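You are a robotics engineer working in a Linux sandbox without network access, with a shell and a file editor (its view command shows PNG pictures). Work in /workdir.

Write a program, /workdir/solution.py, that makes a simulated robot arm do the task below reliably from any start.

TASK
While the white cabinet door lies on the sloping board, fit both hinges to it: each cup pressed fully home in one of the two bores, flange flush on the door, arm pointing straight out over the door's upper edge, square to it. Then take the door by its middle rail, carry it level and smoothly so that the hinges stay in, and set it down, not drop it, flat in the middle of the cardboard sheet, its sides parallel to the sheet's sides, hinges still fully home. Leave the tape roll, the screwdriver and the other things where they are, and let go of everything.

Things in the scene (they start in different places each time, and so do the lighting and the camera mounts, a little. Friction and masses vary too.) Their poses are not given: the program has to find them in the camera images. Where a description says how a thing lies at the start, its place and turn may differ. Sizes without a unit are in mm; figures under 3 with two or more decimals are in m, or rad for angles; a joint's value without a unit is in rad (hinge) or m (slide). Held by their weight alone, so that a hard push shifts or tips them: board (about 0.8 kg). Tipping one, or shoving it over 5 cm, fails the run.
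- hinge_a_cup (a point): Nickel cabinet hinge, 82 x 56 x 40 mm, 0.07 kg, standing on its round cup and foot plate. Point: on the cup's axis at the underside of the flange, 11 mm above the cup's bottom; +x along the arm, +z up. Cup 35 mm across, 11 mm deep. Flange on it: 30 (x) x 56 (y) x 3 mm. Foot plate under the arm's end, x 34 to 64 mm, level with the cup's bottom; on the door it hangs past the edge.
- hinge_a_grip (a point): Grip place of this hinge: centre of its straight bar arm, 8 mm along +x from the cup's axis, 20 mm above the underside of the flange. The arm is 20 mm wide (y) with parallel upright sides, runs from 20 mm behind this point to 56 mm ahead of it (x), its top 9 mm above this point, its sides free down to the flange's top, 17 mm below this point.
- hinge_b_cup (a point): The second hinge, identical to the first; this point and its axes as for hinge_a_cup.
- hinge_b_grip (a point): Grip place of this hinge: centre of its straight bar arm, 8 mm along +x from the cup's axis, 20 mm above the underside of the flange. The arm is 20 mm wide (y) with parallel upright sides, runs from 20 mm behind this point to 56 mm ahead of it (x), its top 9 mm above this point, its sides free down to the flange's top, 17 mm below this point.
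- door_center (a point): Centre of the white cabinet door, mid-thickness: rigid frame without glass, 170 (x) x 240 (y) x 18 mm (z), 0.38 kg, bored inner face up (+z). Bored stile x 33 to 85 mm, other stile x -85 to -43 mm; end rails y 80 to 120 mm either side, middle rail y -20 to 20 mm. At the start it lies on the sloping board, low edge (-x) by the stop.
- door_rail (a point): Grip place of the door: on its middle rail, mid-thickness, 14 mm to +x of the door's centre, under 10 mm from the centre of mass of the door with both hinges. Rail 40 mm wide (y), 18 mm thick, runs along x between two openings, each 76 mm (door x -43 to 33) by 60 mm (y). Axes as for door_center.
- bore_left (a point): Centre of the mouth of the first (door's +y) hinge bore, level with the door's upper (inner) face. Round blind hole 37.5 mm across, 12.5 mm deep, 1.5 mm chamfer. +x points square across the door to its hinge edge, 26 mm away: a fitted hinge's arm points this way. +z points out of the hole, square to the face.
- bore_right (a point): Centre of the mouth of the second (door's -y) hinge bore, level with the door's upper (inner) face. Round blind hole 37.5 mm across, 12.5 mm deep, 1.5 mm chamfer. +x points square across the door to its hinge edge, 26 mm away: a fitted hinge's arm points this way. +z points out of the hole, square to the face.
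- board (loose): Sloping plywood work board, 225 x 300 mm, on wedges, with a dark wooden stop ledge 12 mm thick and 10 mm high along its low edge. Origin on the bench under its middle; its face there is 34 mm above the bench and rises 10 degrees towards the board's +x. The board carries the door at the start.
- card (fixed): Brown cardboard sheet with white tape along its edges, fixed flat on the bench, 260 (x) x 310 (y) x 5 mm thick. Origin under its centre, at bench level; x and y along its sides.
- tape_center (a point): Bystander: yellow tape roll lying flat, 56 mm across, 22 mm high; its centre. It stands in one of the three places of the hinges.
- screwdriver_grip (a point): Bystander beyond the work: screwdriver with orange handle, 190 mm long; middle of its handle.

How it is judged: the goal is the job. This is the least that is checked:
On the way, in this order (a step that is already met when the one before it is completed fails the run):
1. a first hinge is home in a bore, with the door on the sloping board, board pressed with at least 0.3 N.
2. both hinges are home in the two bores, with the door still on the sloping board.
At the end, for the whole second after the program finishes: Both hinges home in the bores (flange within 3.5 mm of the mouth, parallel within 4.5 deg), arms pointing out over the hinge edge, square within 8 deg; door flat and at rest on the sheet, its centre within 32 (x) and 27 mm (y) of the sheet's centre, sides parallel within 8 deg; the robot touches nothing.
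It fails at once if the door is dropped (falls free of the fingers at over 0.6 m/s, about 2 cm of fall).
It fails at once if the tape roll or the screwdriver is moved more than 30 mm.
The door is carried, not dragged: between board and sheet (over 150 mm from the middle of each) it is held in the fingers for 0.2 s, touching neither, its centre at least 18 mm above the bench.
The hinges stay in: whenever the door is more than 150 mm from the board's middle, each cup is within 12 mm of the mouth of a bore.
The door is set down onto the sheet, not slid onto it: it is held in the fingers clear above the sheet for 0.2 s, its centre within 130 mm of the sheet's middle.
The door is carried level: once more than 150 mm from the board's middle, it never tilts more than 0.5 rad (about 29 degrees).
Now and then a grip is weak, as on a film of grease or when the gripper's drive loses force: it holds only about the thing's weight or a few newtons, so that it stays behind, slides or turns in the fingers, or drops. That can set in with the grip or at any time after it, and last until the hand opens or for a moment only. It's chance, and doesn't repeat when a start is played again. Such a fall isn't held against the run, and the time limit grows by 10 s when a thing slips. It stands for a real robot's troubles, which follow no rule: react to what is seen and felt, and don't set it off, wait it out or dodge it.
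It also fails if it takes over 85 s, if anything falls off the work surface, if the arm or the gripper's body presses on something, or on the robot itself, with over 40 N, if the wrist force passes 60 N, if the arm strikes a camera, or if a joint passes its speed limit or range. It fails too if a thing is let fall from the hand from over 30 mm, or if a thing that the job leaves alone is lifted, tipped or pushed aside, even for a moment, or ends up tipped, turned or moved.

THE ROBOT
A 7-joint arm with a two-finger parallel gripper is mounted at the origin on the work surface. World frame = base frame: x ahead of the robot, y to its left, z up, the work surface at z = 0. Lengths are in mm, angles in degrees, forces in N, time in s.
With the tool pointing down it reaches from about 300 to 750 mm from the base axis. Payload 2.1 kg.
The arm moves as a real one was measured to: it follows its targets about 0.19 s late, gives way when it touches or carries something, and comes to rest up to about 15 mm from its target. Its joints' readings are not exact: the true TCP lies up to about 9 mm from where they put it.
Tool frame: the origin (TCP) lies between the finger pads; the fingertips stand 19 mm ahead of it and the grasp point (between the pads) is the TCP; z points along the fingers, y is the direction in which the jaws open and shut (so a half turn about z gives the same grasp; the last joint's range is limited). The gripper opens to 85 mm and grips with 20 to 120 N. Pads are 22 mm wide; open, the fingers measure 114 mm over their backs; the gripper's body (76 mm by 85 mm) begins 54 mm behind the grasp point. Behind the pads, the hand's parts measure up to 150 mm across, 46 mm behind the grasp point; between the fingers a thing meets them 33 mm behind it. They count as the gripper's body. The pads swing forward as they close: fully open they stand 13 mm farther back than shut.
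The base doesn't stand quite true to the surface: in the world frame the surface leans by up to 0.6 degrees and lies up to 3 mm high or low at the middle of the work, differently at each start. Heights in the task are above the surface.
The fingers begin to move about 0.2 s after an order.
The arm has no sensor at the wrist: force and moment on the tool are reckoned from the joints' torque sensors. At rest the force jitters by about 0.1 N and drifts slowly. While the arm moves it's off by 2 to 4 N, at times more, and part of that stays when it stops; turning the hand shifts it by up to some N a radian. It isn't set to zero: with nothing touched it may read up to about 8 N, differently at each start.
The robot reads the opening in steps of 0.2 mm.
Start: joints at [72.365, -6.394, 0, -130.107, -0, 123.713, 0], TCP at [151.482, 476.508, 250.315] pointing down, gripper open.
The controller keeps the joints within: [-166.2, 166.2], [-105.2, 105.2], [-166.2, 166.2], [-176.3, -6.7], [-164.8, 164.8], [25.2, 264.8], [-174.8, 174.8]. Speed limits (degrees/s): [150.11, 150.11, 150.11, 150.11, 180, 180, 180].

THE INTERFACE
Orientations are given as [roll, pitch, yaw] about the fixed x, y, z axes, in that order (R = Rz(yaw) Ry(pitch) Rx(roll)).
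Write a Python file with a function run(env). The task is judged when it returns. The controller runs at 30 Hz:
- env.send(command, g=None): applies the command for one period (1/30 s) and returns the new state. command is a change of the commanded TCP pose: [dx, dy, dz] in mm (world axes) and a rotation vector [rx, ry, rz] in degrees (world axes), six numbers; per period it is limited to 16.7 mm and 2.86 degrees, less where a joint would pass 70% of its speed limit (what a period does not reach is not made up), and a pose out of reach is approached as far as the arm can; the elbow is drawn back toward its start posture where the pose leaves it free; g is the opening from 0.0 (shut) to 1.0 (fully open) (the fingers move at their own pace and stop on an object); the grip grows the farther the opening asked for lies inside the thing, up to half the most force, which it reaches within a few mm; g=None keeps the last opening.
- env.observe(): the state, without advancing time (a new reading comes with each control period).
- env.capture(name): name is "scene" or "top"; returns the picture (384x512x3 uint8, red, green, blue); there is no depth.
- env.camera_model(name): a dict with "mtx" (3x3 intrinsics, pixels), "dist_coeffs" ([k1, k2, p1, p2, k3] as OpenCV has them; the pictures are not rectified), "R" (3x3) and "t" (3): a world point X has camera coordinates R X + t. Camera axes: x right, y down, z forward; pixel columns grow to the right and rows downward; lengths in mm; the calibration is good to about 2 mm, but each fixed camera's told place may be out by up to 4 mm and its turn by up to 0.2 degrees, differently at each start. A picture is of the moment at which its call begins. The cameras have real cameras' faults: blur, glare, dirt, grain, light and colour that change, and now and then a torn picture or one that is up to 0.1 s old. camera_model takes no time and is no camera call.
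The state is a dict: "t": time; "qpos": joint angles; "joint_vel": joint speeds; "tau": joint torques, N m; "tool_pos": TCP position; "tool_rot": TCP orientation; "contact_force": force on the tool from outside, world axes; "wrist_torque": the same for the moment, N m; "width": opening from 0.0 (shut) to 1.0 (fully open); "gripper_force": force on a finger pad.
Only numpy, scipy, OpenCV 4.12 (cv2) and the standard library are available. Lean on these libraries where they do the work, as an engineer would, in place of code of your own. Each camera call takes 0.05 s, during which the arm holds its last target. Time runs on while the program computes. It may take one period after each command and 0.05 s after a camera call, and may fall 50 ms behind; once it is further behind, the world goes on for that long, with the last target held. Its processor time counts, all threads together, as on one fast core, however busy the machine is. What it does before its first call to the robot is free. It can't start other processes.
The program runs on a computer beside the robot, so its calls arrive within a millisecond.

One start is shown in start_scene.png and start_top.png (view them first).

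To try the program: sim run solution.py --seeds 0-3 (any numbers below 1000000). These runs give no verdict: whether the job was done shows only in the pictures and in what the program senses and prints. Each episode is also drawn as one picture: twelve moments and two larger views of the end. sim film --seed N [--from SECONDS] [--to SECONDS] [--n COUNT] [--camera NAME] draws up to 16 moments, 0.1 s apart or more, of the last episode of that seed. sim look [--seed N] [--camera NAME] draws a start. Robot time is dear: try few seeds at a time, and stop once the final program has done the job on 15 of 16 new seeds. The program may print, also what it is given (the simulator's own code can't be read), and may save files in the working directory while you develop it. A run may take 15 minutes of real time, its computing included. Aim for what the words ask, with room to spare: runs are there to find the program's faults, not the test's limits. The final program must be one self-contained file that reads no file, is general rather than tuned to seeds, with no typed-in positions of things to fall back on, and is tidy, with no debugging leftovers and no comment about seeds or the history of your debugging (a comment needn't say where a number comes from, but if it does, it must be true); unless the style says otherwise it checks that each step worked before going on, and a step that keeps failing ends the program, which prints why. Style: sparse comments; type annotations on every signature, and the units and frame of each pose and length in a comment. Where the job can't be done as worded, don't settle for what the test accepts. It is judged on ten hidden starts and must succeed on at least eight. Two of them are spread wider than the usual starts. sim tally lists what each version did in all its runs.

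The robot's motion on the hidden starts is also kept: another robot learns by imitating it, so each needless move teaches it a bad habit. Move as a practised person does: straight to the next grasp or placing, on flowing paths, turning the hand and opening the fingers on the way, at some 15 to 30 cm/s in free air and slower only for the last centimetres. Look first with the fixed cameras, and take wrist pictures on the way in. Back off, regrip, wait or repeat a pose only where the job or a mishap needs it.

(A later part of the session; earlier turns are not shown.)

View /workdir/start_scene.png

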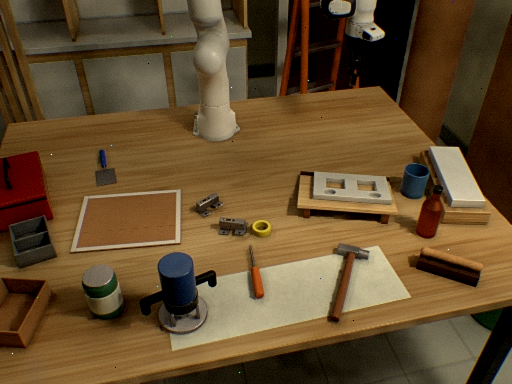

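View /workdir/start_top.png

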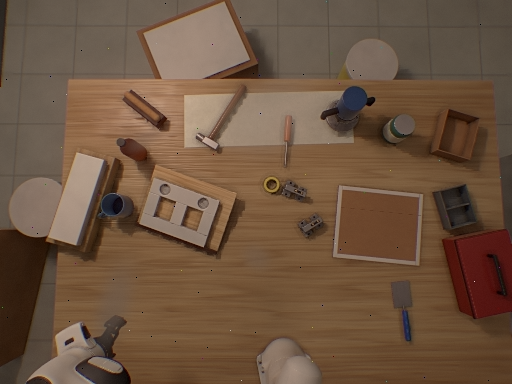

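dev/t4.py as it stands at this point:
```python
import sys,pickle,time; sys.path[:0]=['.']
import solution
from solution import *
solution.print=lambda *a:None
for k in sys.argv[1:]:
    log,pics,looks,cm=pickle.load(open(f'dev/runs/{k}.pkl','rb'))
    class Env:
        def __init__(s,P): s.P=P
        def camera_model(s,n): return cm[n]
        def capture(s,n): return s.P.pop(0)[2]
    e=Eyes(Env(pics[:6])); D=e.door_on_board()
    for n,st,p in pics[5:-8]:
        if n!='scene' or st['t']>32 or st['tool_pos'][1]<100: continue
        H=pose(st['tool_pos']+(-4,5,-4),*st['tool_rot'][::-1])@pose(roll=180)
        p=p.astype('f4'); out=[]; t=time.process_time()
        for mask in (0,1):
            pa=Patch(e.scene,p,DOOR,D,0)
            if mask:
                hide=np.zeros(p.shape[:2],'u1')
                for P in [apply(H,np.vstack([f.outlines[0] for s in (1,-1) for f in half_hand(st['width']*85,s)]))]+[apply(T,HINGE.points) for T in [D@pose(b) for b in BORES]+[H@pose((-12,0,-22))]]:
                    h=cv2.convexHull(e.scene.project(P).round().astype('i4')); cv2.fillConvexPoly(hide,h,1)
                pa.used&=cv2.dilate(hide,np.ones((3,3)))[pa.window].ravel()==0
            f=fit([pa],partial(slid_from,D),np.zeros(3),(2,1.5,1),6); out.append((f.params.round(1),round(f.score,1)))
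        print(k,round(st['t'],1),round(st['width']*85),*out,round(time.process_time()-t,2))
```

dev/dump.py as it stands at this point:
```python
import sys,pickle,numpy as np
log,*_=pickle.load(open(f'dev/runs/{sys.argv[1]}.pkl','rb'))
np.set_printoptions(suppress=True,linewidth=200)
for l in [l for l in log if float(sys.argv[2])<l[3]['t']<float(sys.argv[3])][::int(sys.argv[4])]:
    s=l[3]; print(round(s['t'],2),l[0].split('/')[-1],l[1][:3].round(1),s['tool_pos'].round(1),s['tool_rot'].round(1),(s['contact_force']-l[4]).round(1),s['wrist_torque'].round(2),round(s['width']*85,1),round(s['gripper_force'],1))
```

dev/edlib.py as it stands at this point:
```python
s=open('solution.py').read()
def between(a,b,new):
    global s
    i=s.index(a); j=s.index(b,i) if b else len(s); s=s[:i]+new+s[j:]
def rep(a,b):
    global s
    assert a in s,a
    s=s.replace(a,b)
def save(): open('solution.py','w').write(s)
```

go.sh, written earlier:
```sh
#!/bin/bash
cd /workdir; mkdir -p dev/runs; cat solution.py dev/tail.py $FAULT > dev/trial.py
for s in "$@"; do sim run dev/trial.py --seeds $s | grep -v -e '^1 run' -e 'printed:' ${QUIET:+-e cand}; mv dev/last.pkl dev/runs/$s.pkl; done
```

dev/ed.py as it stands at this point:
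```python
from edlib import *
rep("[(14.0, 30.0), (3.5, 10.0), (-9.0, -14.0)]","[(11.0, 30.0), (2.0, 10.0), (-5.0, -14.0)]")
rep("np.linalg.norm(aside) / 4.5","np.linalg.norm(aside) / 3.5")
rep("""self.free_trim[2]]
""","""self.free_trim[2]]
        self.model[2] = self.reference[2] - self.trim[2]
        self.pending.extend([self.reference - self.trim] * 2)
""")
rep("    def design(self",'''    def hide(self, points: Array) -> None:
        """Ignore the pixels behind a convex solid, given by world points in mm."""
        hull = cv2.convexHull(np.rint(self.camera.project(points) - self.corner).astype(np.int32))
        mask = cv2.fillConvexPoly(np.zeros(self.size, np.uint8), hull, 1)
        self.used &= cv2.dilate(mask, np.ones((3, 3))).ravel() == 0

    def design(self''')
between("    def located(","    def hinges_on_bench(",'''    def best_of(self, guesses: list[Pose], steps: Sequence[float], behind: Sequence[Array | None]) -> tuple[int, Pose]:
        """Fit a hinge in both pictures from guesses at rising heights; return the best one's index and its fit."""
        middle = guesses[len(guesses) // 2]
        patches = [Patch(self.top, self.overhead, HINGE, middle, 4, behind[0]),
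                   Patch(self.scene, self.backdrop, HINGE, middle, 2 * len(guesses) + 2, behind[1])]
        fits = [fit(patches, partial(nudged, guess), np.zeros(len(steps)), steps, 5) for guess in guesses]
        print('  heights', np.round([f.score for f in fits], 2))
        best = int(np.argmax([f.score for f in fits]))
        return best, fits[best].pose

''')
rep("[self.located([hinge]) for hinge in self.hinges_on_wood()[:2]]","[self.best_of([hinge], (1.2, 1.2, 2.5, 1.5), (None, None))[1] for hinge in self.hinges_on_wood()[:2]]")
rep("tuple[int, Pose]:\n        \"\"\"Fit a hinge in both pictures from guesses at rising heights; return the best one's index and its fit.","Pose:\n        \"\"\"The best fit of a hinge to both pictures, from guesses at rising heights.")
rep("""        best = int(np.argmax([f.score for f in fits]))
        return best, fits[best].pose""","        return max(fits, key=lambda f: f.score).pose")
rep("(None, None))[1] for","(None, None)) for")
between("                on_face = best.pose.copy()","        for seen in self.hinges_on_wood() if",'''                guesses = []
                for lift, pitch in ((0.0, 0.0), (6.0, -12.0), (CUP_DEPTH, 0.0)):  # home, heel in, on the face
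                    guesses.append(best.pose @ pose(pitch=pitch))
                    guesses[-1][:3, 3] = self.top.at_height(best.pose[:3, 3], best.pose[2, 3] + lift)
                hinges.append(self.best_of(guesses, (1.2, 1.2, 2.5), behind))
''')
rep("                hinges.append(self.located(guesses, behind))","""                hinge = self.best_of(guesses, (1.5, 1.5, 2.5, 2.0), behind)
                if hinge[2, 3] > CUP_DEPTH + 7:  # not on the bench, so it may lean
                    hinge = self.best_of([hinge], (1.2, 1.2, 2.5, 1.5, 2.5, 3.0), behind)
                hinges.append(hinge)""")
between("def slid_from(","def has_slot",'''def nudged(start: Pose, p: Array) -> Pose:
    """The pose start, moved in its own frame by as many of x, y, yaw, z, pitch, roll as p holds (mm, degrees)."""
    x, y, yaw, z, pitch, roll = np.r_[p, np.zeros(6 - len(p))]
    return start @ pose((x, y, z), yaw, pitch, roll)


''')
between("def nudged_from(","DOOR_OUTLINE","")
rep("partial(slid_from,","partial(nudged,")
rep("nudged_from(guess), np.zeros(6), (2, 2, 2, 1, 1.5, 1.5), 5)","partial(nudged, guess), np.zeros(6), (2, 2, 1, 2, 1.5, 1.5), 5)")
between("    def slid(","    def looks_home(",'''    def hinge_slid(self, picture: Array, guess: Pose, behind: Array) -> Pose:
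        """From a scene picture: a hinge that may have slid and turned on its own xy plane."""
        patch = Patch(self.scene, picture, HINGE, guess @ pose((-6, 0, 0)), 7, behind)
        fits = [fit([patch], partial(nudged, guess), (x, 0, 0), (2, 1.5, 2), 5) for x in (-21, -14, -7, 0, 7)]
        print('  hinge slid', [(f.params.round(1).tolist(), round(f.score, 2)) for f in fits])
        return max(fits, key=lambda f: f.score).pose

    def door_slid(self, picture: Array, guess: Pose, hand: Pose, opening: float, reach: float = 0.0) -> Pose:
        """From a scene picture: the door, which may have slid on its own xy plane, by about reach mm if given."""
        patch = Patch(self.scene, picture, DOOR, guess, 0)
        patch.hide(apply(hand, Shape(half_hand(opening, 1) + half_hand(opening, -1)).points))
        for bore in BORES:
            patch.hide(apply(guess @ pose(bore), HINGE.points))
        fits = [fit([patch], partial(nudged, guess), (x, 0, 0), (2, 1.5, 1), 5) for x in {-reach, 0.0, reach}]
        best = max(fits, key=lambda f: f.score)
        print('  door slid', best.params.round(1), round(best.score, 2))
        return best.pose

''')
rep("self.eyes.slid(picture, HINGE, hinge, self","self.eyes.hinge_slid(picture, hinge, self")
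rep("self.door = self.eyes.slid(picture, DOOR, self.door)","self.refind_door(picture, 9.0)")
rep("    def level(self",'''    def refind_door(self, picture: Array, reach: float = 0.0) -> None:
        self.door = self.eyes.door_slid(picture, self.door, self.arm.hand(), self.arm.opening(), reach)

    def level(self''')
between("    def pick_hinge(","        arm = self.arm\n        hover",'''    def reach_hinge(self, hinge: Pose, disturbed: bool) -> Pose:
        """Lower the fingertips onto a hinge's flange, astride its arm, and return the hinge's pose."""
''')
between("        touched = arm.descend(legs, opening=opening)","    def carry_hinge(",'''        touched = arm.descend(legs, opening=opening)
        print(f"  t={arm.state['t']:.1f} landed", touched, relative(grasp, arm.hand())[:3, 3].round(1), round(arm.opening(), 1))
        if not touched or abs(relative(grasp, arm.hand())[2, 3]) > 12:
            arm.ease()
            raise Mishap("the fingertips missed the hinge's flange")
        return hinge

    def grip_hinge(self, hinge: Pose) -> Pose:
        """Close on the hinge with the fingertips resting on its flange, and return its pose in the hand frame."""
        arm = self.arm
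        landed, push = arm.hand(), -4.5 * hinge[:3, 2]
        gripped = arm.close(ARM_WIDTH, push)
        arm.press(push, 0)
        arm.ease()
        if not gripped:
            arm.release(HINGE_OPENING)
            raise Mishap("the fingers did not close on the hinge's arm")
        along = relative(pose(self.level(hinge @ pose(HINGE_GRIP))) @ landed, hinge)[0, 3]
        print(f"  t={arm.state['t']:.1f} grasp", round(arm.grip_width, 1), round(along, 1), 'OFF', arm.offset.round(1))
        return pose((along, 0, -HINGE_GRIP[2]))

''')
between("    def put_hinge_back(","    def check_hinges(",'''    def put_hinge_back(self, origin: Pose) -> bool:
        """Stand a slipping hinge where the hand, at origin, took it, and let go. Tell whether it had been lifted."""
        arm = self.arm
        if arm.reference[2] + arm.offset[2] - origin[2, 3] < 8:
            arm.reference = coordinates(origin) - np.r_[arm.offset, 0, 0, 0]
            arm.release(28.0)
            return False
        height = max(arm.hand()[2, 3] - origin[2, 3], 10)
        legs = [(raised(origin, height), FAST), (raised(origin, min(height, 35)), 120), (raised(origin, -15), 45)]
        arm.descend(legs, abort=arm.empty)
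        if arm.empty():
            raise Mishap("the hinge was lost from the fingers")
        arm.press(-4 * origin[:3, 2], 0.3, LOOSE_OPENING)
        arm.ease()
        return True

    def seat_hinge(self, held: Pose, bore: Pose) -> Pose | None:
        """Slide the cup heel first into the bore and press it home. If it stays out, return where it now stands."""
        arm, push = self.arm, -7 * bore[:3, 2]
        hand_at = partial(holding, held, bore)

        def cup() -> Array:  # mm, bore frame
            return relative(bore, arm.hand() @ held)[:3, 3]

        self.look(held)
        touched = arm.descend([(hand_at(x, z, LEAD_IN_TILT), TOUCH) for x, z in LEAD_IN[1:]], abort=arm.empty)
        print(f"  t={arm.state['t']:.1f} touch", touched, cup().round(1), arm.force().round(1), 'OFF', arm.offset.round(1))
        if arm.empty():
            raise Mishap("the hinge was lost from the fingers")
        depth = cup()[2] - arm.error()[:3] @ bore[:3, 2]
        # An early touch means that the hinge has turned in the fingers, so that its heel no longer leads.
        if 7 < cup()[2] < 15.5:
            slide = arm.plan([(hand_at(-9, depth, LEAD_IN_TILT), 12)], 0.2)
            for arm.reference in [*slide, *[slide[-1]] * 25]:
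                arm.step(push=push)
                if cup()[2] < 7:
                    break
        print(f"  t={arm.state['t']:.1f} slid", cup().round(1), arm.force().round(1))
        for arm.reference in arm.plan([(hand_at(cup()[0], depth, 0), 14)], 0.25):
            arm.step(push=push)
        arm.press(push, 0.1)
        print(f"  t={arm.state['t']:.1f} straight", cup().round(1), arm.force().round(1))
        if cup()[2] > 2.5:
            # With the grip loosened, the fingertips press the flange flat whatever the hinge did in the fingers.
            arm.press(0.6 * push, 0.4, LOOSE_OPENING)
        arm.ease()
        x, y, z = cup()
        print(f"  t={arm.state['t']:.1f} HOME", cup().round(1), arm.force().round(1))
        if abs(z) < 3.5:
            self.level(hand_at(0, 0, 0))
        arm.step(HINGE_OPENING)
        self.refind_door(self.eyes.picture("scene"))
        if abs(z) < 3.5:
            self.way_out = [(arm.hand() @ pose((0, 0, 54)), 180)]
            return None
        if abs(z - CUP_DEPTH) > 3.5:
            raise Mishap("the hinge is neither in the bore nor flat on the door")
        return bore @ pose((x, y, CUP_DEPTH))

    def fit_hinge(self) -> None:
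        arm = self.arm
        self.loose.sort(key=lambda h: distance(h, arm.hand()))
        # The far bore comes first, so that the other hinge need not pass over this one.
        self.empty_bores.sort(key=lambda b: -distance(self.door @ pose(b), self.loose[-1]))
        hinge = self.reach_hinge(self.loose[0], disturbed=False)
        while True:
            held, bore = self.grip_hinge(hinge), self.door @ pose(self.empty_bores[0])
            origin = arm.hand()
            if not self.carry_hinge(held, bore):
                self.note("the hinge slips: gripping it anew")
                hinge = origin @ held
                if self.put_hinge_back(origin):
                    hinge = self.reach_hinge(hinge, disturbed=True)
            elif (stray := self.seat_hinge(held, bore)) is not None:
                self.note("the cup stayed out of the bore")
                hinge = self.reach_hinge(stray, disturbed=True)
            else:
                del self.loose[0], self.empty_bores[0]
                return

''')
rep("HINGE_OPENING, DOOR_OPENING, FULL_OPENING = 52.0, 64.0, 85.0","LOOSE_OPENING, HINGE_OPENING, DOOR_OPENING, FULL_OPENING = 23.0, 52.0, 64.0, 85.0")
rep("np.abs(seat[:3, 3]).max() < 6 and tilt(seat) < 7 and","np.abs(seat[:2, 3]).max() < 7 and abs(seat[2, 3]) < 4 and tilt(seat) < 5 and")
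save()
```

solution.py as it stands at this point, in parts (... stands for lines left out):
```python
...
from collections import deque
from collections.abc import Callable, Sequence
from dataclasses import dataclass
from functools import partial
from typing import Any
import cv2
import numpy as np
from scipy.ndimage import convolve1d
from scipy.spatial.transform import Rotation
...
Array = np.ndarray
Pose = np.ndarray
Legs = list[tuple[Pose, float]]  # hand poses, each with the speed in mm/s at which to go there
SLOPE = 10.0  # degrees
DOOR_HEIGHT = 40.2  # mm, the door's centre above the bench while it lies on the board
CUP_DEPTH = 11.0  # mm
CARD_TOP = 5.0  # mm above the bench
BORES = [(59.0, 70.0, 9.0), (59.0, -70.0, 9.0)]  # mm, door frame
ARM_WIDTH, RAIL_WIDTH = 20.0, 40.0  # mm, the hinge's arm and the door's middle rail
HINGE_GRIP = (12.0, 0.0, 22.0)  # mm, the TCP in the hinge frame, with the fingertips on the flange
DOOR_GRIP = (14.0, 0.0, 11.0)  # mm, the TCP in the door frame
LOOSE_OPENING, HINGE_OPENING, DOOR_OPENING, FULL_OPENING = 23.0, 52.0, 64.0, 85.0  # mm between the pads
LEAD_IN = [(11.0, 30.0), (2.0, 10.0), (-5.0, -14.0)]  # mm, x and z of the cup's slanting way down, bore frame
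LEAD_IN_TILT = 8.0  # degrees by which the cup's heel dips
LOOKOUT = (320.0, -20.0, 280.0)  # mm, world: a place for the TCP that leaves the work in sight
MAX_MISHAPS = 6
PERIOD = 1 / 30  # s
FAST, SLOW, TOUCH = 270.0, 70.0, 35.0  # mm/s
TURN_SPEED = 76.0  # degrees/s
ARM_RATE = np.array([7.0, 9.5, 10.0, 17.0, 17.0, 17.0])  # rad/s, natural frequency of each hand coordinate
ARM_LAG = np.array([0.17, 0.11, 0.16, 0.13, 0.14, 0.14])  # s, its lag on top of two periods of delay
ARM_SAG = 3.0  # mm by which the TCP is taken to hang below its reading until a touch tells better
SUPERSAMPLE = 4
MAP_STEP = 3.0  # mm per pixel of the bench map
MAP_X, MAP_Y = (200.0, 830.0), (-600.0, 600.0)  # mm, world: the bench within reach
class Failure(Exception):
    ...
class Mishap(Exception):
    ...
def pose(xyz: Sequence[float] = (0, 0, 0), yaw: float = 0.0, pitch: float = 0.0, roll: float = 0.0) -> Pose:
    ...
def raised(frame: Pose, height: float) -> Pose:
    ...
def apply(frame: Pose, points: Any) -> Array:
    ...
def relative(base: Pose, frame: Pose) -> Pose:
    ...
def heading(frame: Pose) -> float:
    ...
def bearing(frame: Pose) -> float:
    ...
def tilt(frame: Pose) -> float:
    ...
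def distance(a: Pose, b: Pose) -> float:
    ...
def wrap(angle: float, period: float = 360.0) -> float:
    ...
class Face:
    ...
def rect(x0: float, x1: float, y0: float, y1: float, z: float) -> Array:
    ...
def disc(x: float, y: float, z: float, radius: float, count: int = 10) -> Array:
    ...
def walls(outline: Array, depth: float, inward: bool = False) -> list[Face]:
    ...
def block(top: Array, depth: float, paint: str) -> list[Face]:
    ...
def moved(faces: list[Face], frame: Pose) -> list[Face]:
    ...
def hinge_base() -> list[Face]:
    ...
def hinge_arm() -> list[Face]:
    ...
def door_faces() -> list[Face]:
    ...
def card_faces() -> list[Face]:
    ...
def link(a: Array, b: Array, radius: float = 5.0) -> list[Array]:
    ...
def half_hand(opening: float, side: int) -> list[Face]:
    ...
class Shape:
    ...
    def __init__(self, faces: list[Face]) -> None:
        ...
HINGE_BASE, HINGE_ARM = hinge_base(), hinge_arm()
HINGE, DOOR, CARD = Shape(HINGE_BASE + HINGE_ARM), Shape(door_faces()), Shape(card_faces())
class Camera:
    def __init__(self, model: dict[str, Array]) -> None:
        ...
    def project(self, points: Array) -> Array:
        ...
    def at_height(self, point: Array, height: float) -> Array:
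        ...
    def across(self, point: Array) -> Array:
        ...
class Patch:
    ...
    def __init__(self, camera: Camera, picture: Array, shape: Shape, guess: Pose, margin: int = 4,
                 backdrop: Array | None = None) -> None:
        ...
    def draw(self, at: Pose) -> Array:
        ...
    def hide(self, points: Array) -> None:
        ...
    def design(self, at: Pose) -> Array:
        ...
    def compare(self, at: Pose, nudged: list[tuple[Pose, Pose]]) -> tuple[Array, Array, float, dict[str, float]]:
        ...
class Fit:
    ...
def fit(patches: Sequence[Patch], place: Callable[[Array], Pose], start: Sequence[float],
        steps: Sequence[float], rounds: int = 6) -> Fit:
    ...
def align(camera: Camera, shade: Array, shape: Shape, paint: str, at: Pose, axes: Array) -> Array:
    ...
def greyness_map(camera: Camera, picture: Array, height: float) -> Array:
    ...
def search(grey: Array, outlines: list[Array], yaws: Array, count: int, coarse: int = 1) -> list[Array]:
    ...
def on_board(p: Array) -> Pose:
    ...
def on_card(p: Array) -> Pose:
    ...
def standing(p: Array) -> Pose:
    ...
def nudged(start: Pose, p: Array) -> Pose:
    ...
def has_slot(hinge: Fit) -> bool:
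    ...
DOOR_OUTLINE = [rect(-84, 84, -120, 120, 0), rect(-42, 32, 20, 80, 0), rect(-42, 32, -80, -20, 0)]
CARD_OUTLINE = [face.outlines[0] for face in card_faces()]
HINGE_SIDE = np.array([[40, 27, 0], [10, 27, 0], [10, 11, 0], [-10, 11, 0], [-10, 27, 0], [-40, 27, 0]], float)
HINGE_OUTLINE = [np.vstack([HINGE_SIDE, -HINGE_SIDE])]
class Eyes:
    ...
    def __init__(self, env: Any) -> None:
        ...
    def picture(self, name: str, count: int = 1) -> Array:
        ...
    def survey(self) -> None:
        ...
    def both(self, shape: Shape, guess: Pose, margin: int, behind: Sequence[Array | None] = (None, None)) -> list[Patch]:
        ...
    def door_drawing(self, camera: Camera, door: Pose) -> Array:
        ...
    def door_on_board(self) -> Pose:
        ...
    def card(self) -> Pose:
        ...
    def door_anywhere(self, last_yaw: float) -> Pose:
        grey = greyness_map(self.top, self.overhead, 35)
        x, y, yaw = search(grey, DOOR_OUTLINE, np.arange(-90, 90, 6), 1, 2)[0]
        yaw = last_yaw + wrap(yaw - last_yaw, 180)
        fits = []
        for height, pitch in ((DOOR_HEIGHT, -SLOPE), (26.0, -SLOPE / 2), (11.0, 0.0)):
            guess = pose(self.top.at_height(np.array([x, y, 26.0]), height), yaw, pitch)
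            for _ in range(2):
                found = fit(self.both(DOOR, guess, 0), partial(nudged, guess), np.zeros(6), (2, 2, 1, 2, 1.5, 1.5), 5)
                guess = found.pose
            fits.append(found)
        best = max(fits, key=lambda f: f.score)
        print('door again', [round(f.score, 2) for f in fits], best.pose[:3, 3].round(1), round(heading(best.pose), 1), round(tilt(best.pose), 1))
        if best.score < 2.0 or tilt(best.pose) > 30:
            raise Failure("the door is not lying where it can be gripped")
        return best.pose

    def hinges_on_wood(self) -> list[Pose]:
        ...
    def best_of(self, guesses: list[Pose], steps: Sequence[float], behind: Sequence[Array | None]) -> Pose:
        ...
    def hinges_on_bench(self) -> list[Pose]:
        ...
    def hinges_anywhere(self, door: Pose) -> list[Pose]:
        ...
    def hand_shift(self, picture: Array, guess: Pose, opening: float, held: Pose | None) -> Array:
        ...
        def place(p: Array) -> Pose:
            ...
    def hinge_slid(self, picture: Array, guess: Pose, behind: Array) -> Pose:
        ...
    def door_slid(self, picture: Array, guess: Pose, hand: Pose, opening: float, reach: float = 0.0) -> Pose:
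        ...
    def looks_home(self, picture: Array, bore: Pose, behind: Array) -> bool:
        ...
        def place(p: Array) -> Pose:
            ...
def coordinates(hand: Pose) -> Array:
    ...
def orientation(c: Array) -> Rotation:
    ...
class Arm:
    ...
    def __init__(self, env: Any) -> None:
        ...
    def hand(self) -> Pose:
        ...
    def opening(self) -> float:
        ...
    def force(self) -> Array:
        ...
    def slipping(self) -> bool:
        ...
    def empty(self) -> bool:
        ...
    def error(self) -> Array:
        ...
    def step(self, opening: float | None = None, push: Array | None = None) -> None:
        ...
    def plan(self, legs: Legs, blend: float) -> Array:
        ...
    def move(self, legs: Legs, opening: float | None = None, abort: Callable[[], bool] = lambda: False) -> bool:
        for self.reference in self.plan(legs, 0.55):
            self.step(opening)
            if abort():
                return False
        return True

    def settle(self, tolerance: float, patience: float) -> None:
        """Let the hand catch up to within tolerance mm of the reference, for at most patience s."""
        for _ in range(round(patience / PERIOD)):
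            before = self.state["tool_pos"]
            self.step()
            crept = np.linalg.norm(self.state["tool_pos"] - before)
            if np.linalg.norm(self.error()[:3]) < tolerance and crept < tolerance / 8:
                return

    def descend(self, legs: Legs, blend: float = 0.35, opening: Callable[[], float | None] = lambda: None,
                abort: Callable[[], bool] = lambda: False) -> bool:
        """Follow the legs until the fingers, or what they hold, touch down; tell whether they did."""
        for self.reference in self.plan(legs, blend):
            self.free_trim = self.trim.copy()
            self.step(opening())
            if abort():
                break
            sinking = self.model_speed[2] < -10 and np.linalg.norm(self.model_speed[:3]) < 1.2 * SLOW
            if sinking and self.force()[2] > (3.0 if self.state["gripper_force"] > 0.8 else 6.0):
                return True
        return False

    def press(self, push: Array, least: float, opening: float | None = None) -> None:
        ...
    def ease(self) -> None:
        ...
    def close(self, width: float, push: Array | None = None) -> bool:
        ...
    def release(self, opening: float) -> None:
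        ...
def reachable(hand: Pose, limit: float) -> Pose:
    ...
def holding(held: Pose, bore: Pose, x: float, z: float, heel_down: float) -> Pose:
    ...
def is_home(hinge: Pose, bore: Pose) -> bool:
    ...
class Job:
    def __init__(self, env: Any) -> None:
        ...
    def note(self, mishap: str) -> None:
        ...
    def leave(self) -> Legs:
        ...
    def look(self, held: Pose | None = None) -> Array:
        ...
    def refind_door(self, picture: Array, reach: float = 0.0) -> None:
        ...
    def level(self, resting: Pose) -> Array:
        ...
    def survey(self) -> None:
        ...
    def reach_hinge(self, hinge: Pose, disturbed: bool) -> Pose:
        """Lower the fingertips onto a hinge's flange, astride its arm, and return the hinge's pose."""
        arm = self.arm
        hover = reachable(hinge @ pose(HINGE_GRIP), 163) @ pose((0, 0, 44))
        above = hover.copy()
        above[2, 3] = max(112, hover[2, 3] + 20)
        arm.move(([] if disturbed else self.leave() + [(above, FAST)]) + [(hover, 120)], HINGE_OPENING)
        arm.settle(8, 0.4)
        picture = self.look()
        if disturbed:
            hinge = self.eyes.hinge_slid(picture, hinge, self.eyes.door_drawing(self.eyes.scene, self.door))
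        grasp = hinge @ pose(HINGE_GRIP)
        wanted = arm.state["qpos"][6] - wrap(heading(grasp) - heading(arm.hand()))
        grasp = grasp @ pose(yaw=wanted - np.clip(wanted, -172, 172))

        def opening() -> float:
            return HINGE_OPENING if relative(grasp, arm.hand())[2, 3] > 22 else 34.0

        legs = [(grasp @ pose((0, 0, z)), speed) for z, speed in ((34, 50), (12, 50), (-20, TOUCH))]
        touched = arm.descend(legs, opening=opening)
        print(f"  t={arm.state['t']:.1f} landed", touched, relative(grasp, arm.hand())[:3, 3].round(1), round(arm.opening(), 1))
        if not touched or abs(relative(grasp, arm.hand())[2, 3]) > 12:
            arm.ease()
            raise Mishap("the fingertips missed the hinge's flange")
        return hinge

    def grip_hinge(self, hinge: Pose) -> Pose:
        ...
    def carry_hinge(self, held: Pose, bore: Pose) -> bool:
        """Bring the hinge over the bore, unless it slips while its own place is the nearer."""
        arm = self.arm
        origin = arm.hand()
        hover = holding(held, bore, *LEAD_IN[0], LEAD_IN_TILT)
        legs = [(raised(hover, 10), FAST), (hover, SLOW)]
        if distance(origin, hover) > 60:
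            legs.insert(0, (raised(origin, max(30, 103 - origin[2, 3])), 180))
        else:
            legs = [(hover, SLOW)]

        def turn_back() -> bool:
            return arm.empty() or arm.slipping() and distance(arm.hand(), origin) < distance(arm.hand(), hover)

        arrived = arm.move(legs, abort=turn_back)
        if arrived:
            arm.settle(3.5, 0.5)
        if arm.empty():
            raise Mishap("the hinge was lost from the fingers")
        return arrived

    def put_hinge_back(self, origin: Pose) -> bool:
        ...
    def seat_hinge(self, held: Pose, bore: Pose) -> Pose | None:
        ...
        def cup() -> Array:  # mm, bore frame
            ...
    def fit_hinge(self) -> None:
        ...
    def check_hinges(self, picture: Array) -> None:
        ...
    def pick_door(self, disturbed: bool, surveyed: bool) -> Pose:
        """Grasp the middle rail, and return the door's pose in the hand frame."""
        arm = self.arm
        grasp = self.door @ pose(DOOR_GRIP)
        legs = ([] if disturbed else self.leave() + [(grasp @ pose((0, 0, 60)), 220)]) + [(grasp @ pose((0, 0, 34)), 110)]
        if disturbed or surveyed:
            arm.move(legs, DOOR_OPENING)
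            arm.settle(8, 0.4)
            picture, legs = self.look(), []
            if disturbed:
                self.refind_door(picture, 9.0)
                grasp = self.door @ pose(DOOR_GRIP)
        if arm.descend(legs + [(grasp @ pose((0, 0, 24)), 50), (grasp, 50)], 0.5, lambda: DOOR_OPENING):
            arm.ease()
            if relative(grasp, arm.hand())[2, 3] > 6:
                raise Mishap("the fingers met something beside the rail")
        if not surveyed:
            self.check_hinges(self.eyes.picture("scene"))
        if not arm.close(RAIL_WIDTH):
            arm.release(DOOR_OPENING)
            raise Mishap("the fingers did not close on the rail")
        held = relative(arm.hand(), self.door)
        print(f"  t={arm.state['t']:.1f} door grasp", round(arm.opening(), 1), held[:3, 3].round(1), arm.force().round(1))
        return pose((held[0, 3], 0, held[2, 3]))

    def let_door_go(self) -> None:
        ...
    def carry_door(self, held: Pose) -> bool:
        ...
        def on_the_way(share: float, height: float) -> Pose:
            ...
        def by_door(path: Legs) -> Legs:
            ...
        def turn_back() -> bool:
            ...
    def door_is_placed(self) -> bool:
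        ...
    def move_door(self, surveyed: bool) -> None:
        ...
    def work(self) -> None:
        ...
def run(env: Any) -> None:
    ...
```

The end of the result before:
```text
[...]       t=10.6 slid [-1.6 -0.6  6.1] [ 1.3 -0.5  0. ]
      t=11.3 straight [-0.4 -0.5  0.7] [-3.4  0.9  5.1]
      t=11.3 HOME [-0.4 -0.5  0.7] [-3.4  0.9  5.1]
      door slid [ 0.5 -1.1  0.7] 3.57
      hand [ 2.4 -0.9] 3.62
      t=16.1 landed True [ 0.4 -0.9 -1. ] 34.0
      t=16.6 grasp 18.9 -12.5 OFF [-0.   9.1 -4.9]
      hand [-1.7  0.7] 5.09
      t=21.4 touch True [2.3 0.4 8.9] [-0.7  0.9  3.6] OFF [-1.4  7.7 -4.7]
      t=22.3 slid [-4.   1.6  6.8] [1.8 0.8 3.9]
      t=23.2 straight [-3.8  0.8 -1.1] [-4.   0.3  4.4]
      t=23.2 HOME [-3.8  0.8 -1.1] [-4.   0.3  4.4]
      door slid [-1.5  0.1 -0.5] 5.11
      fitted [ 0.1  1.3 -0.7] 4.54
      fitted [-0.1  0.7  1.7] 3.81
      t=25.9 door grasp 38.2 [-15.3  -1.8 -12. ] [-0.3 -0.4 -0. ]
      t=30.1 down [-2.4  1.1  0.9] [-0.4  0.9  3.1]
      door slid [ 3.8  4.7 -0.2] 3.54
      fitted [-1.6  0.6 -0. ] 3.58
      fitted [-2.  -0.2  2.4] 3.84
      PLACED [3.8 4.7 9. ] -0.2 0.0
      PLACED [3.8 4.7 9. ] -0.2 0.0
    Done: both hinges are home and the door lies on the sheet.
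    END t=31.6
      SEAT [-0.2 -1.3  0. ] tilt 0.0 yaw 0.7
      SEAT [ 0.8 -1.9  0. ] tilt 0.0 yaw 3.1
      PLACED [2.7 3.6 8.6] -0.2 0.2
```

```bash
cd /workdir; OPENBLAS_NUM_THREADS=1 python dev/t4.py 8 12 13; python dev/dump.py 12 6.3 9.8 5 | cut -c1-14,100-; python dev/p3.py 8 0 33
```

View /workdir/dev/a.png

```text
6.31 close [521.24  1.2 ] 21.8 1.6
6.47 press [524  1.13] 18.9 59.7
6.64 move [524.49  1.11] 18.9 58.9
6.81 move [524.38  1.21] 18.9 58.9
6.97 move [524.68  1.43] 18.9 58.9
7.14 move [522.36  1.17] 18.9 58.9
7.31 move [517.52  1.01] 18.9 58.9
7.47 move [511.98  0.74] 18.9 59.0
7.64 move [506.92  0.81] 18.9 58.9
7.81 move [500.99  0.57] 18.9 58.9
7.97 move [495.11  0.38] 18.9 58.9
8.14 move [491.15  0.22] 18.9 58.9
8.31 move [491.    0.14] 18.9 58.9
8.47 move [491.29  0.02] 18.9 58.9
8.64 settle [406  0.26] 18.9 58.9
8.81 settle [4 0.93  0.3 ] 19.5 29.6
9.03 descen [4 0.8   0.38] 18.5 65.5
9.19 descen [481  0.34] 18.5 65.5
9.36 descen [483  0.25] 18.5 65.6
9.53 descen [413 -0.08] 18.5 65.6
9.69 descen [473  0.07] 18.5 66.9
Traceback (most recent call last):
  File "/workdir/dev/t4.py", line 23, in <module>
    f=fit([pa],partial(slid_from,D),np.zeros(3),(2,1.5,1),6); out.append((f.params.round(1),round(f.score,1)))
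                       ^^^^^^^^^
NameError: name 'slid_from' is not defined
```

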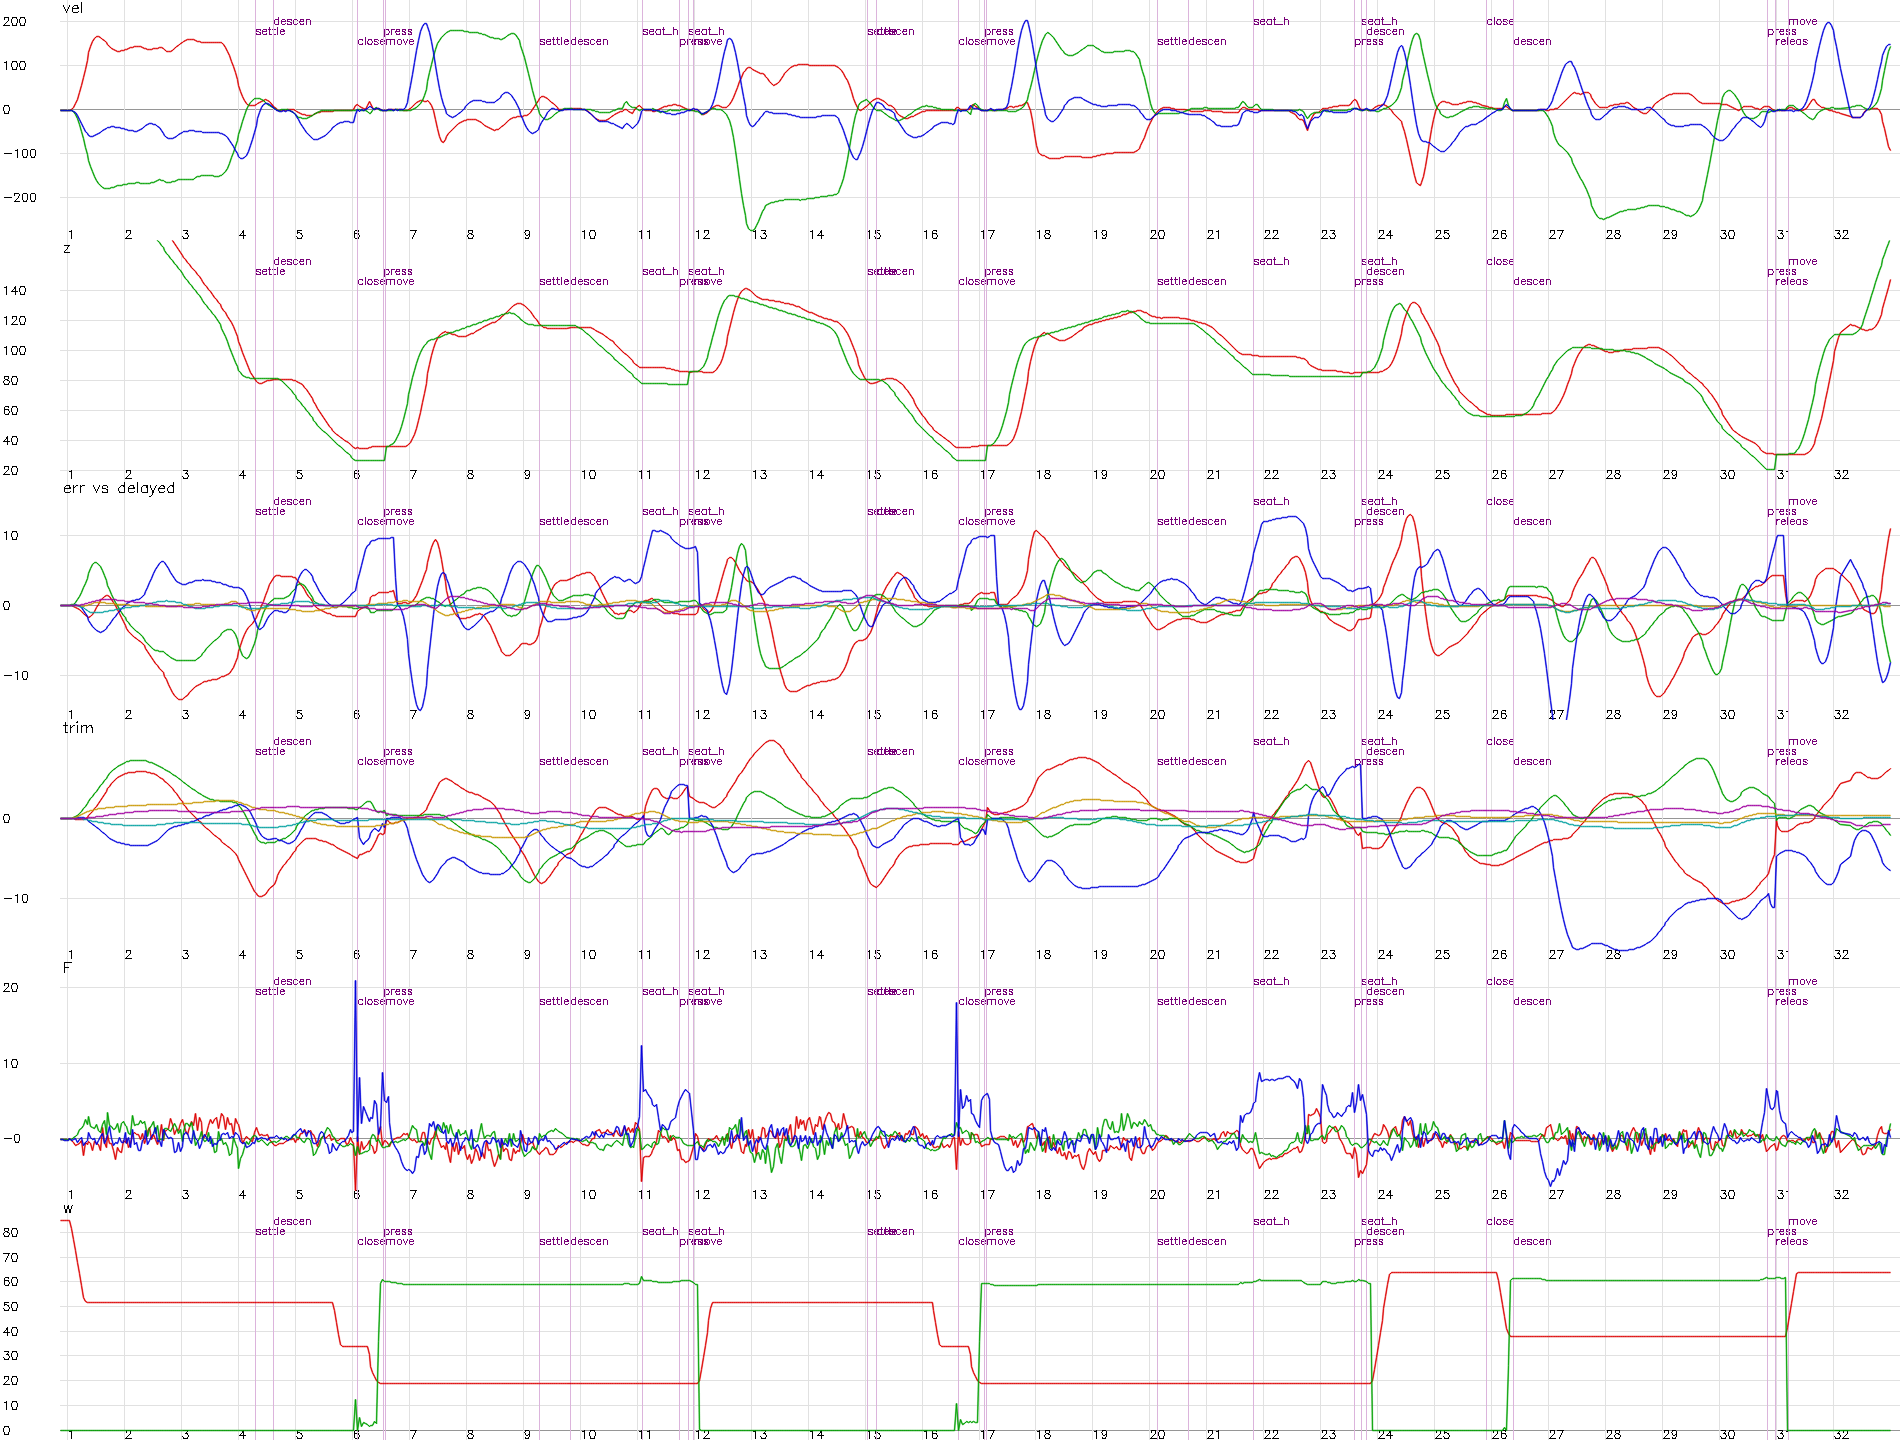

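```bash
cd /workdir; sed -i 's/slid_from/nudged/' dev/t4.py; OPENBLAS_NUM_THREADS=1 python dev/t4.py 8 12 13
```

```text
8 0.2 85 (array([0.1, 0.1, 0. ]), 5.5) (array([1.5, 0. , 0.1]), 5.5) 0.05
8 9.8 19 (array([0.5, 0.1, 0.1]), 3.3) (array([ 1.9,  0.3, -0.1]), 5.5) 0.08
8 11.9 19 (array([-0.4, -0.6, -0.1]), 2.9) (array([-0.1, -0.3,  0.5]), 5.4) 0.07
8 20.6 19 (array([-1.4, -0. , -0.3]), 2.6) (array([-0.1, -0.8, -0.1]), 5.0) 0.08
8 23.7 19 (array([-3.9, -2.5, -1.4]), 2.0) (array([-3.1, -4.1, -1.2]), 4.9) 0.11
8 25.8 64 (array([-3.7, -2.2, -0.7]), 2.1) (array([-3.2, -3.4, -0.9]), 4.6) 0.11
12 0.2 85 (array([ 0.9, -0.2, -0.3]), 3.8) (array([3.3, 0.2, 0.2]), 4.2) 0.12
12 8.8 20 (array([-0.6,  0.3,  0.2]), 2.5) (array([2.2, 0.4, 0.4]), 3.9) 0.1
12 11.1 23 (array([-0.4, -0.3, -0. ]), 1.9) (array([ 1.1, -0.2,  0.2]), 3.7) 0.11
12 20.6 19 (array([ 2., -1.,  0.]), 1.9) (array([ 1.2, -0.5, -0.2]), 3.1) 0.1
12 23.5 19 (array([ 3. , -2. ,  0.6]), 1.8) (array([ 1. , -1.4, -0.1]), 3.1) 0.11
12 25.7 64 (array([ 1.7, -1.5, -0.1]), 1.9) (array([ 1.8, -1. , -0.1]), 3.4) 0.11
13 0.2 85 (array([0.2, 0. , 0.3]), 5.4) (array([ 0.8, -0.5,  0.1]), 5.6) 0.08
13 9.2 19 (array([1.2, 0.1, 0.2]), 2.8) (array([ 1.1, -0.2,  0.6]), 3.7) 0.1
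13 11.3 19 (array([ 0.1, -1. ,  0.1]), 2.3) (array([-0.1, -1.3,  0.9]), 3.6) 0.07
13 20.3 19 (array([-1.1, -1.2, -0.1]), 2.7) (array([-0.8, -0.9,  0.2]), 4.8) 0.06
13 23.2 19 (array([-0.6, -1.1,  0. ]), 2.0) (array([-0.9, -0.8,  0. ]), 5.2) 0.07
13 25.3 64 (array([-0.6, -1. ,  0. ]), 2.1) (array([-0.6, -1.1,  0.2]), 4.1) 0.07
```

```bash
cd /workdir; cat > dev/ed.py <<'E'
from edlib import *
between("    def settle(","    def descend(",'''    def settle(self, speed: float) -> None:
        """Let the hand slow to speed mm/s, so that a slightly stale picture still shows where it is."""
        for _ in range(12):
            before = self.state["tool_pos"]
            self.step()
            if np.linalg.norm(self.state["tool_pos"] - before) < speed * PERIOD:
                return

''')
rep("arm.settle(8, 0.4)","arm.settle(25)")
rep("arm.settle(3.5, 0.5)","arm.settle(18)")
rep("hand: Pose, opening: float, reach: float = 0.0) -> Pose:","hidden: list[Array], reach: float) -> Pose:")
between("        patch.hide(apply(hand,","        fits = [fit([patch], partial(nudged, guess), (x, 0, 0), (2, 1.5, 1)","        for solid in hidden:\n            patch.hide(solid)\n")
rep("        self.door = self.eyes.door_slid(picture, self.door, self.arm.hand(), self.arm.opening(), reach)","""        opening = self.arm.opening()
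        hidden = [apply(self.arm.hand(), Shape(half_hand(opening, 1) + half_hand(opening, -1)).points)]
        hidden += [apply(self.door @ pose(b), HINGE.points) for b in BORES if b not in self.empty_bores[1:]]
        self.door = self.eyes.door_slid(picture, self.door, hidden, reach)""")
save()
E
python dev/ed.py; F="-e leads -e drawn -e card -e heights -e at.bore -e door.again -e hand.\[ -e landed -e straight -e hinges.\["; dev/go.sh 14 15 16 17 18 19 | grep -v -e leads -e drawn -e card -e heights -e 'at bore' -e 'door again' -e 'hand \[' -e straight -e 'door \['
```

```text
seed 14: ran (37.03 s, 1.7 s of it while the program computed)
  peaks (forces smoothed over 0.04 s; joint_speed as a share of its limit): {'wrist_N': 9.9, 'joint_speed': 0.67}
    hinges [([455.9, -65.9, 11.2], -169), ([639.2, -122.2, 12.2], 138)]
      t=6.4 landed True [ 1.4 -0.5 -1. ] 34.0
      t=6.9 grasp 18.9 -13.6 OFF [-3.9  7.9 -2. ]
      t=11.7 touch True [-3.8 -0.2  1.6] [ 1.  -0.2  4.2] OFF [-7.   7.4 -1.3]
      t=11.7 slid [-3.8 -0.2  1.6] [ 1.  -0.2  4.2]
      t=12.3 HOME [-0.7 -0.7  0.4] [-3.8  0.5  5.3]
      door slid [-1.4 -1.   0.1] 3.32
      t=17.2 landed True [ 1.8  1.9 -1. ] 34.0
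      t=17.7 grasp 18.9 -13.9 OFF [-3.1 10.8 -3.4]
      t=21.9 touch True [ 1.3 -1.6  9.4] [-1.5 -0.4  3.7] OFF [-7.5  7.5 -2.5]
      t=22.8 slid [-3.7  0.8  6.4] [1.4 0.9 0.2]
      t=23.8 HOME [-6.2 -0.4 -0. ] [-4.3 -0.8  5.6]
      door slid [-6.2 -1.6 -1.7] 3.16
      fitted [0.6 0.1 1.8] 3.86
      fitted [2.3 0.6 1.9] 3.99
      t=26.4 door grasp 38.2 [-15.1  -1.9 -11.7] [ 0.1 -0.1 -0.2]
      t=30.9 down [-9.1 -5.8  2.8] [-2.2  1.7 10.3]
      door slid [-0.2 -1.2  0. ] 3.98
      fitted [-3.3  1.6  2.1] 3.75
      fitted [-3.1  1.2  4.7] 3.54
      PLACED [-0.2 -1.2  9. ] 0.0 0.0
      PLACED [-0.2 -1.2  9. ] 0.0 0.0
    Done: both hinges are home and the door lies on the sheet.
    END t=32.3
      SEAT [-1.2 -2.   0. ] tilt 0.0 yaw 1.6
      SEAT [-2.7 -2.7  0. ] tilt 0.0 yaw 3.5
      PLACED [ 1.4 -2.2 11. ] 0.3 1.8
seed 15: ran (38.15 s, 1.95 s of it while the program computed)
  peaks (forces smoothed over 0.04 s; joint_speed as a share of its limit): {'wrist_N': 11.32, 'joint_speed': 0.32}
    hinges [([495.5, -126.0, 7.7], 177), ([532.0, -35.6, 8.0], -38)]
      t=5.9 landed True [-2.2 -1.7 -0.5] 34.0
      t=6.4 grasp 18.9 -9.2 OFF [-2.8  7.9 -2.8]
      t=10.9 touch True [-0.7  0.7  2.3] [-2.3 -1.1  5.9] OFF [-5.7  6.4 -2.3]
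      t=10.9 slid [-0.7  0.7  2.3] [-2.3 -1.1  5.9]
      t=11.6 HOME [ 0.  -0.4  1. ] [-2.4 -1.6  5.8]
      door slid [-0.5 -0.3  0.2] 4.27
      t=17.2 landed True [ 0.7 -0.5 -3.5] 34.0
      t=17.7 grasp 18.9 -9.7 OFF [-1.   7.7 -2. ]
      t=23.0 touch True [-1.  -0.1  2.1] [-0.7 -0.3  4.9] OFF [-4.3  6.3 -1.4]
      t=23.0 slid [-1.  -0.1  2.1] [-0.7 -0.3  4.9]
      t=23.6 HOME [-0.1 -0.2  0.7] [-1.5 -2.1  3.8]
      door slid [-1.4 -0.4  0.7] 3.79
      fitted [ 1.3  0.8 -2.3] 4.13
      fitted [-0.6  2.6 -2.5] 3.98
      t=26.3 door grasp 38.2 [-15.6  -0.9 -12. ] [0.1 0.6 0.2]
      t=31.5 down [-7.8 -0.6 -2.6] [ 0.  -0.1  3.7]
      door slid [ 7.3  4.5 -1.1] 2.65
      fitted [-4.1  2.7  1. ] 3.12
      fitted [-1.4  1.4  1.1] 3.68
      PLACED [7.3 4.5 9. ] -1.1 0.0
      PLACED [7.3 4.5 9. ] -1.1 0.0
    Done: both hinges are home and the door lies on the sheet.
    END t=33.0
      SEAT [-0.5 -2.4  0. ] tilt 0.0 yaw 0.8
      SEAT [-1.3 -1.2  0. ] tilt 0.0 yaw 0.7
      PLACED [2.3 3.7 5.8] -0.7 1.7
seed 16: ran (33.15 s, 1.65 s of it while the program computed)
  peaks (forces smoothed over 0.04 s; joint_speed as a share of its limit): {'wrist_N': 12.6, 'joint_speed': 0.64}
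    hinges [([463.2, -55.2, 12.3], 99), ([676.7, -34.6, 11.7], 67)]
      t=5.6 landed True [0.6 3.2 0.6] 34.0
      t=6.1 grasp 18.9 -13.3 OFF [-3.1  2.6 -4.7]
      t=10.2 touch True [-1.5  0.5  1.6] [-2.  -0.9  6.6] OFF [-4.   1.9 -4.6]
      t=10.2 slid [-1.5  0.5  1.6] [-2.  -0.9  6.6]
      t=10.9 HOME [-0.3 -0.5  0.6] [-3.3  1.2  5.8]
      door slid [-0.7 -0.5 -0.1] 3.99
      t=15.1 landed True [-0.2  0.1 -1.2] 34.0
      t=15.6 grasp 18.9 -11.8 OFF [-2.7  3.5 -6.1]
      t=19.1 touch True [-0.7  1.   1. ] [-3.4 -0.4  7. ] OFF [-5.   2.8 -5.6]
      t=19.1 slid [-0.7  1.   1. ] [-3.4 -0.4  7. ]
      t=19.9 HOME [0.6 0.3 0. ] [-1.9  1.8  6.7]
      door slid [ 0.5 -1.4  0.2] 2.92
      fitted [ 2.2  1.2 -1. ] 3.58
      fitted [ 2.5  1.6 -0.3] 3.34
      t=22.6 door grasp 38.2 [-15.3  -2.2 -12.2] [-0.9 -0.6 -1.1]
      t=26.9 down [-0.3 -4.7  5.4] [2.4 0.8 3.8]
      door slid [ 1.8 -1.5 -0.5] 3.26
      fitted [-1.   1.   0.8] 3.71
      fitted [-1.1  0.1  1.2] 3.93
      PLACED [ 1.8 -1.5  9. ] -0.5 0.0
      PLACED [ 1.8 -1.5  9. ] -0.5 0.0
    Done: both hinges are home and the door lies on the sheet.
    END t=28.3
      SEAT [ 2.  -0.9  0. ] tilt 0.0 yaw -0.8
      SEAT [-0.7 -2.1 -0. ] tilt 0.0 yaw -0.5
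      PLACED [ 3.6 -1.5 11.4] 0.1 1.8
seed 17: ran (35.03 s, 2.0 s of it while the program computed)
  peaks (forces smoothed over 0.04 s; joint_speed as a share of its limit): {'wrist_N': 10.23, 'joint_speed': 0.65}
    hinges [([463.1, -157.3, 7.5], 75), ([463.0, 24.1, 8.5], -82)]
      t=5.6 landed True [-0.3 -1.8  2.4] 34.0
      t=6.1 grasp 18.9 -10.1 OFF [-7.1  9.9 -5.5]
      t=9.9 touch True [-1.3  0.5  2.2] [-4.4 -1.7  9.1] OFF [-9.1 10.2 -5. ]
      t=9.9 slid [-1.3  0.5  2.2] [-4.4 -1.7  9.1]
      t=10.6 HOME [-0.8 -0.3  0.9] [-1.3 -2.   5.4]
      door slid [-0.3 -0.8  0.8] 3.55
      t=15.2 landed True [ 0.   1.7 -3. ] 34.0
      t=15.8 grasp 18.9 -12.4 OFF [-5.6  9.4 -5.5]
      t=19.4 touch True [2.4 0.3 9.3] [-2.9 -0.4  4.6] OFF [-8.  10.3 -4.9]
      t=20.1 slid [-4.1 -0.4  6. ] [ 1.1 -0.1 -1.2]
      t=20.9 HOME [-3.4 -0.5 -0.1] [-1.7  0.7  6.1]
      door slid [-1.1 -0.2 -0.9] 4.83
      fitted [-0.  -0.1 -1. ] 4.66
      fitted [ 0.6  1.4 -0.5] 3.54
      t=23.5 door grasp 38.4 [-15.5  -1.6 -11.7] [-1.  -0.3  0.9]
      t=28.4 down [-11.5  -1.9  -1.8] [-0.7  0.2  4.1]
      door slid [ 1.3  2.6 -0.3] 4.44
      fitted [-3.7  1.4  1.6] 3.98
      fitted [-2.9  1.2  4.5] 3.77
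      PLACED [1.3 2.6 9. ] -0.3 0.0
      PLACED [1.3 2.6 9. ] -0.3 0.0
    Done: both hinges are home and the door lies on the sheet.
    END t=29.8
      SEAT [ 1.3 -3.1  0. ] tilt 0.0 yaw 2.4
      SEAT [-0.7 -3.   0. ] tilt 0.0 yaw 3.4
      PLACED [-4.1  2.4  4.5] -0.4 1.8
seed 18: ran (38.45 s, 1.92 s of it while the program computed)
  peaks (forces smoothed over 0.04 s; joint_speed as a share of its limit): {'wrist_N': 12.48, 'joint_speed': 0.65}
    hinges [([478.1, -118.7, 11.2], 87), ([453.3, 29.1, 11.1], 104)]
      t=5.5 landed True [ 0.3  2.1 -0.8] 34.0
      t=6.0 grasp 18.9 -12.5 OFF [ 0.6  6.  -3.2]
      t=9.8 touch True [ 1.4 -2.6 14.7] [-1.4  0.3  3.7] OFF [-0.4  4.7 -3.2]
      t=10.6 slid [-2. -0.  7.] [3.1 1.8 0.1]
      t=12.0 HOME [-2.9  0.6  3.5] [-2.7 -0.7  5. ]
      door slid [-7.3  0.1  1.1] 4.48
      t=16.9 landed True [ 0.1  0.1 -7. ] 34.0
      t=17.4 grasp 18.9 -11.9 OFF [ 7.9  8.1 -3.4]
    17.5 s: the hinge slips: gripping it anew
      t=18.3 grasp 18.9 -12.8 OFF [ 7.8  8.1 -3.4]
    18.4 s: the hinge slips: gripping it anew
      t=19.2 grasp 18.9 -12.8 OFF [ 7.8  8.1 -3.4]
      t=23.2 touch True [ 3.3 -0.6  4.5] [-1.7 -0.8  5.5] OFF [ 0.5  5.5 -2. ]
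      t=23.2 slid [ 3.3 -0.6  4.5] [-1.7 -0.8  5.5]
      t=24.6 HOME [3.1 0.  3.1] [-1.6 -1.1  5.9]
      door slid [ 0.5 -0.2  0.3] 5.07
      fitted [ 0.5  0.4 -1.5] 4.04
      fitted [ 4.5  3.  -4.8] 3.46
      t=27.3 door grasp 38.4 [-15.5  -1.4 -11.8] [-0.6  0.3 -1.1]
      t=32.0 down [-6.9 -0.4  5.5] [-1.6  2.1  3.2]
      door slid [ 3.9  3.2 -0.5] 4.41
      fitted [-1.4  3.4  0.2] 3.56
      fitted [-1.8  2.1  2.6] 3.48
      PLACED [3.9 3.2 9. ] -0.5 0.0
      PLACED [3.9 3.2 9. ] -0.5 0.0
    Done: both hinges are home and the door lies on the sheet.
    END t=33.5
      SEAT [ 1.1 -0.4 -0. ] tilt 0.0 yaw 1.0
      SEAT [-1.1 -0.5  0. ] tilt 0.0 yaw 1.8
      PLACED [3.  1.2 7.6] -0.1 2.5
seed 19: ran (34.13 s, 1.77 s of it while the program computed)
  peaks (forces smoothed over 0.04 s; joint_speed as a share of its limit): {'wrist_N': 12.75, 'joint_speed': 0.64}
    hinges [([436.5, 29.5, 8.9], -42), ([614.4, -57.9, 8.2], 48)]
      t=5.6 landed True [-1.5 -1.6 -0.3] 34.0
      t=6.1 grasp 18.9 -9.4 OFF [-1.3  7.  -3.5]
      t=10.1 touch True [ 0.  -0.1  2.7] [-2.2 -0.7  9. ] OFF [-1.3  8.4 -3.4]
      t=10.1 slid [ 0.  -0.1  2.7] [-2.2 -0.7  9. ]
      t=11.0 HOME [ 0.3 -0.3  1.3] [-4.3  0.   5.5]
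      door slid [-0.2 -0.8  0.2] 4.75
      t=15.3 landed True [ 0.3  0.3 -1.2] 34.0
      t=15.8 grasp 18.9 -12.4 OFF [ 0.6  8.8 -6. ]
      t=19.1 touch True [1.  0.3 8.5] [-2.4  0.3  4.8] OFF [-2.9  8.9 -5.2]
      t=19.8 slid [-3.7  0.7  6.1] [1.3 0.8 0.7]
      t=20.7 HOME [-3.3 -0.2 -0.8] [-0.8  0.   4.5]
      door slid [-0.2 -0.2 -0.1] 3.79
      fitted [0.  2.9 0.4] 4.21
      fitted [-0.2  2.5  0.2] 4.16
      t=23.3 door grasp 38.2 [-15.2  -1.4 -12. ] [-0.5  0.4 -1.1]
      t=27.9 down [-5.8  0.3 -1.3] [-0.5 -0.3  3.4]
      door slid [ 3.5  2.5 -1.2] 3.98
      fitted [-0.3  2.4  0.2] 3.12
      fitted [-2.2 -0.6  2.7] 3.62
      PLACED [3.5 2.5 9. ] -1.2 0.0
      PLACED [3.5 2.5 9. ] -1.2 0.0
    Done: both hinges are home and the door lies on the sheet.
    END t=29.4
      SEAT [-0.4 -2.3  0. ] tilt 0.0 yaw 2.2
      SEAT [-1.2 -2.2  0. ] tilt 0.0 yaw 2.3
      PLACED [1.3 3.9 6.9] -0.9 1.6
```

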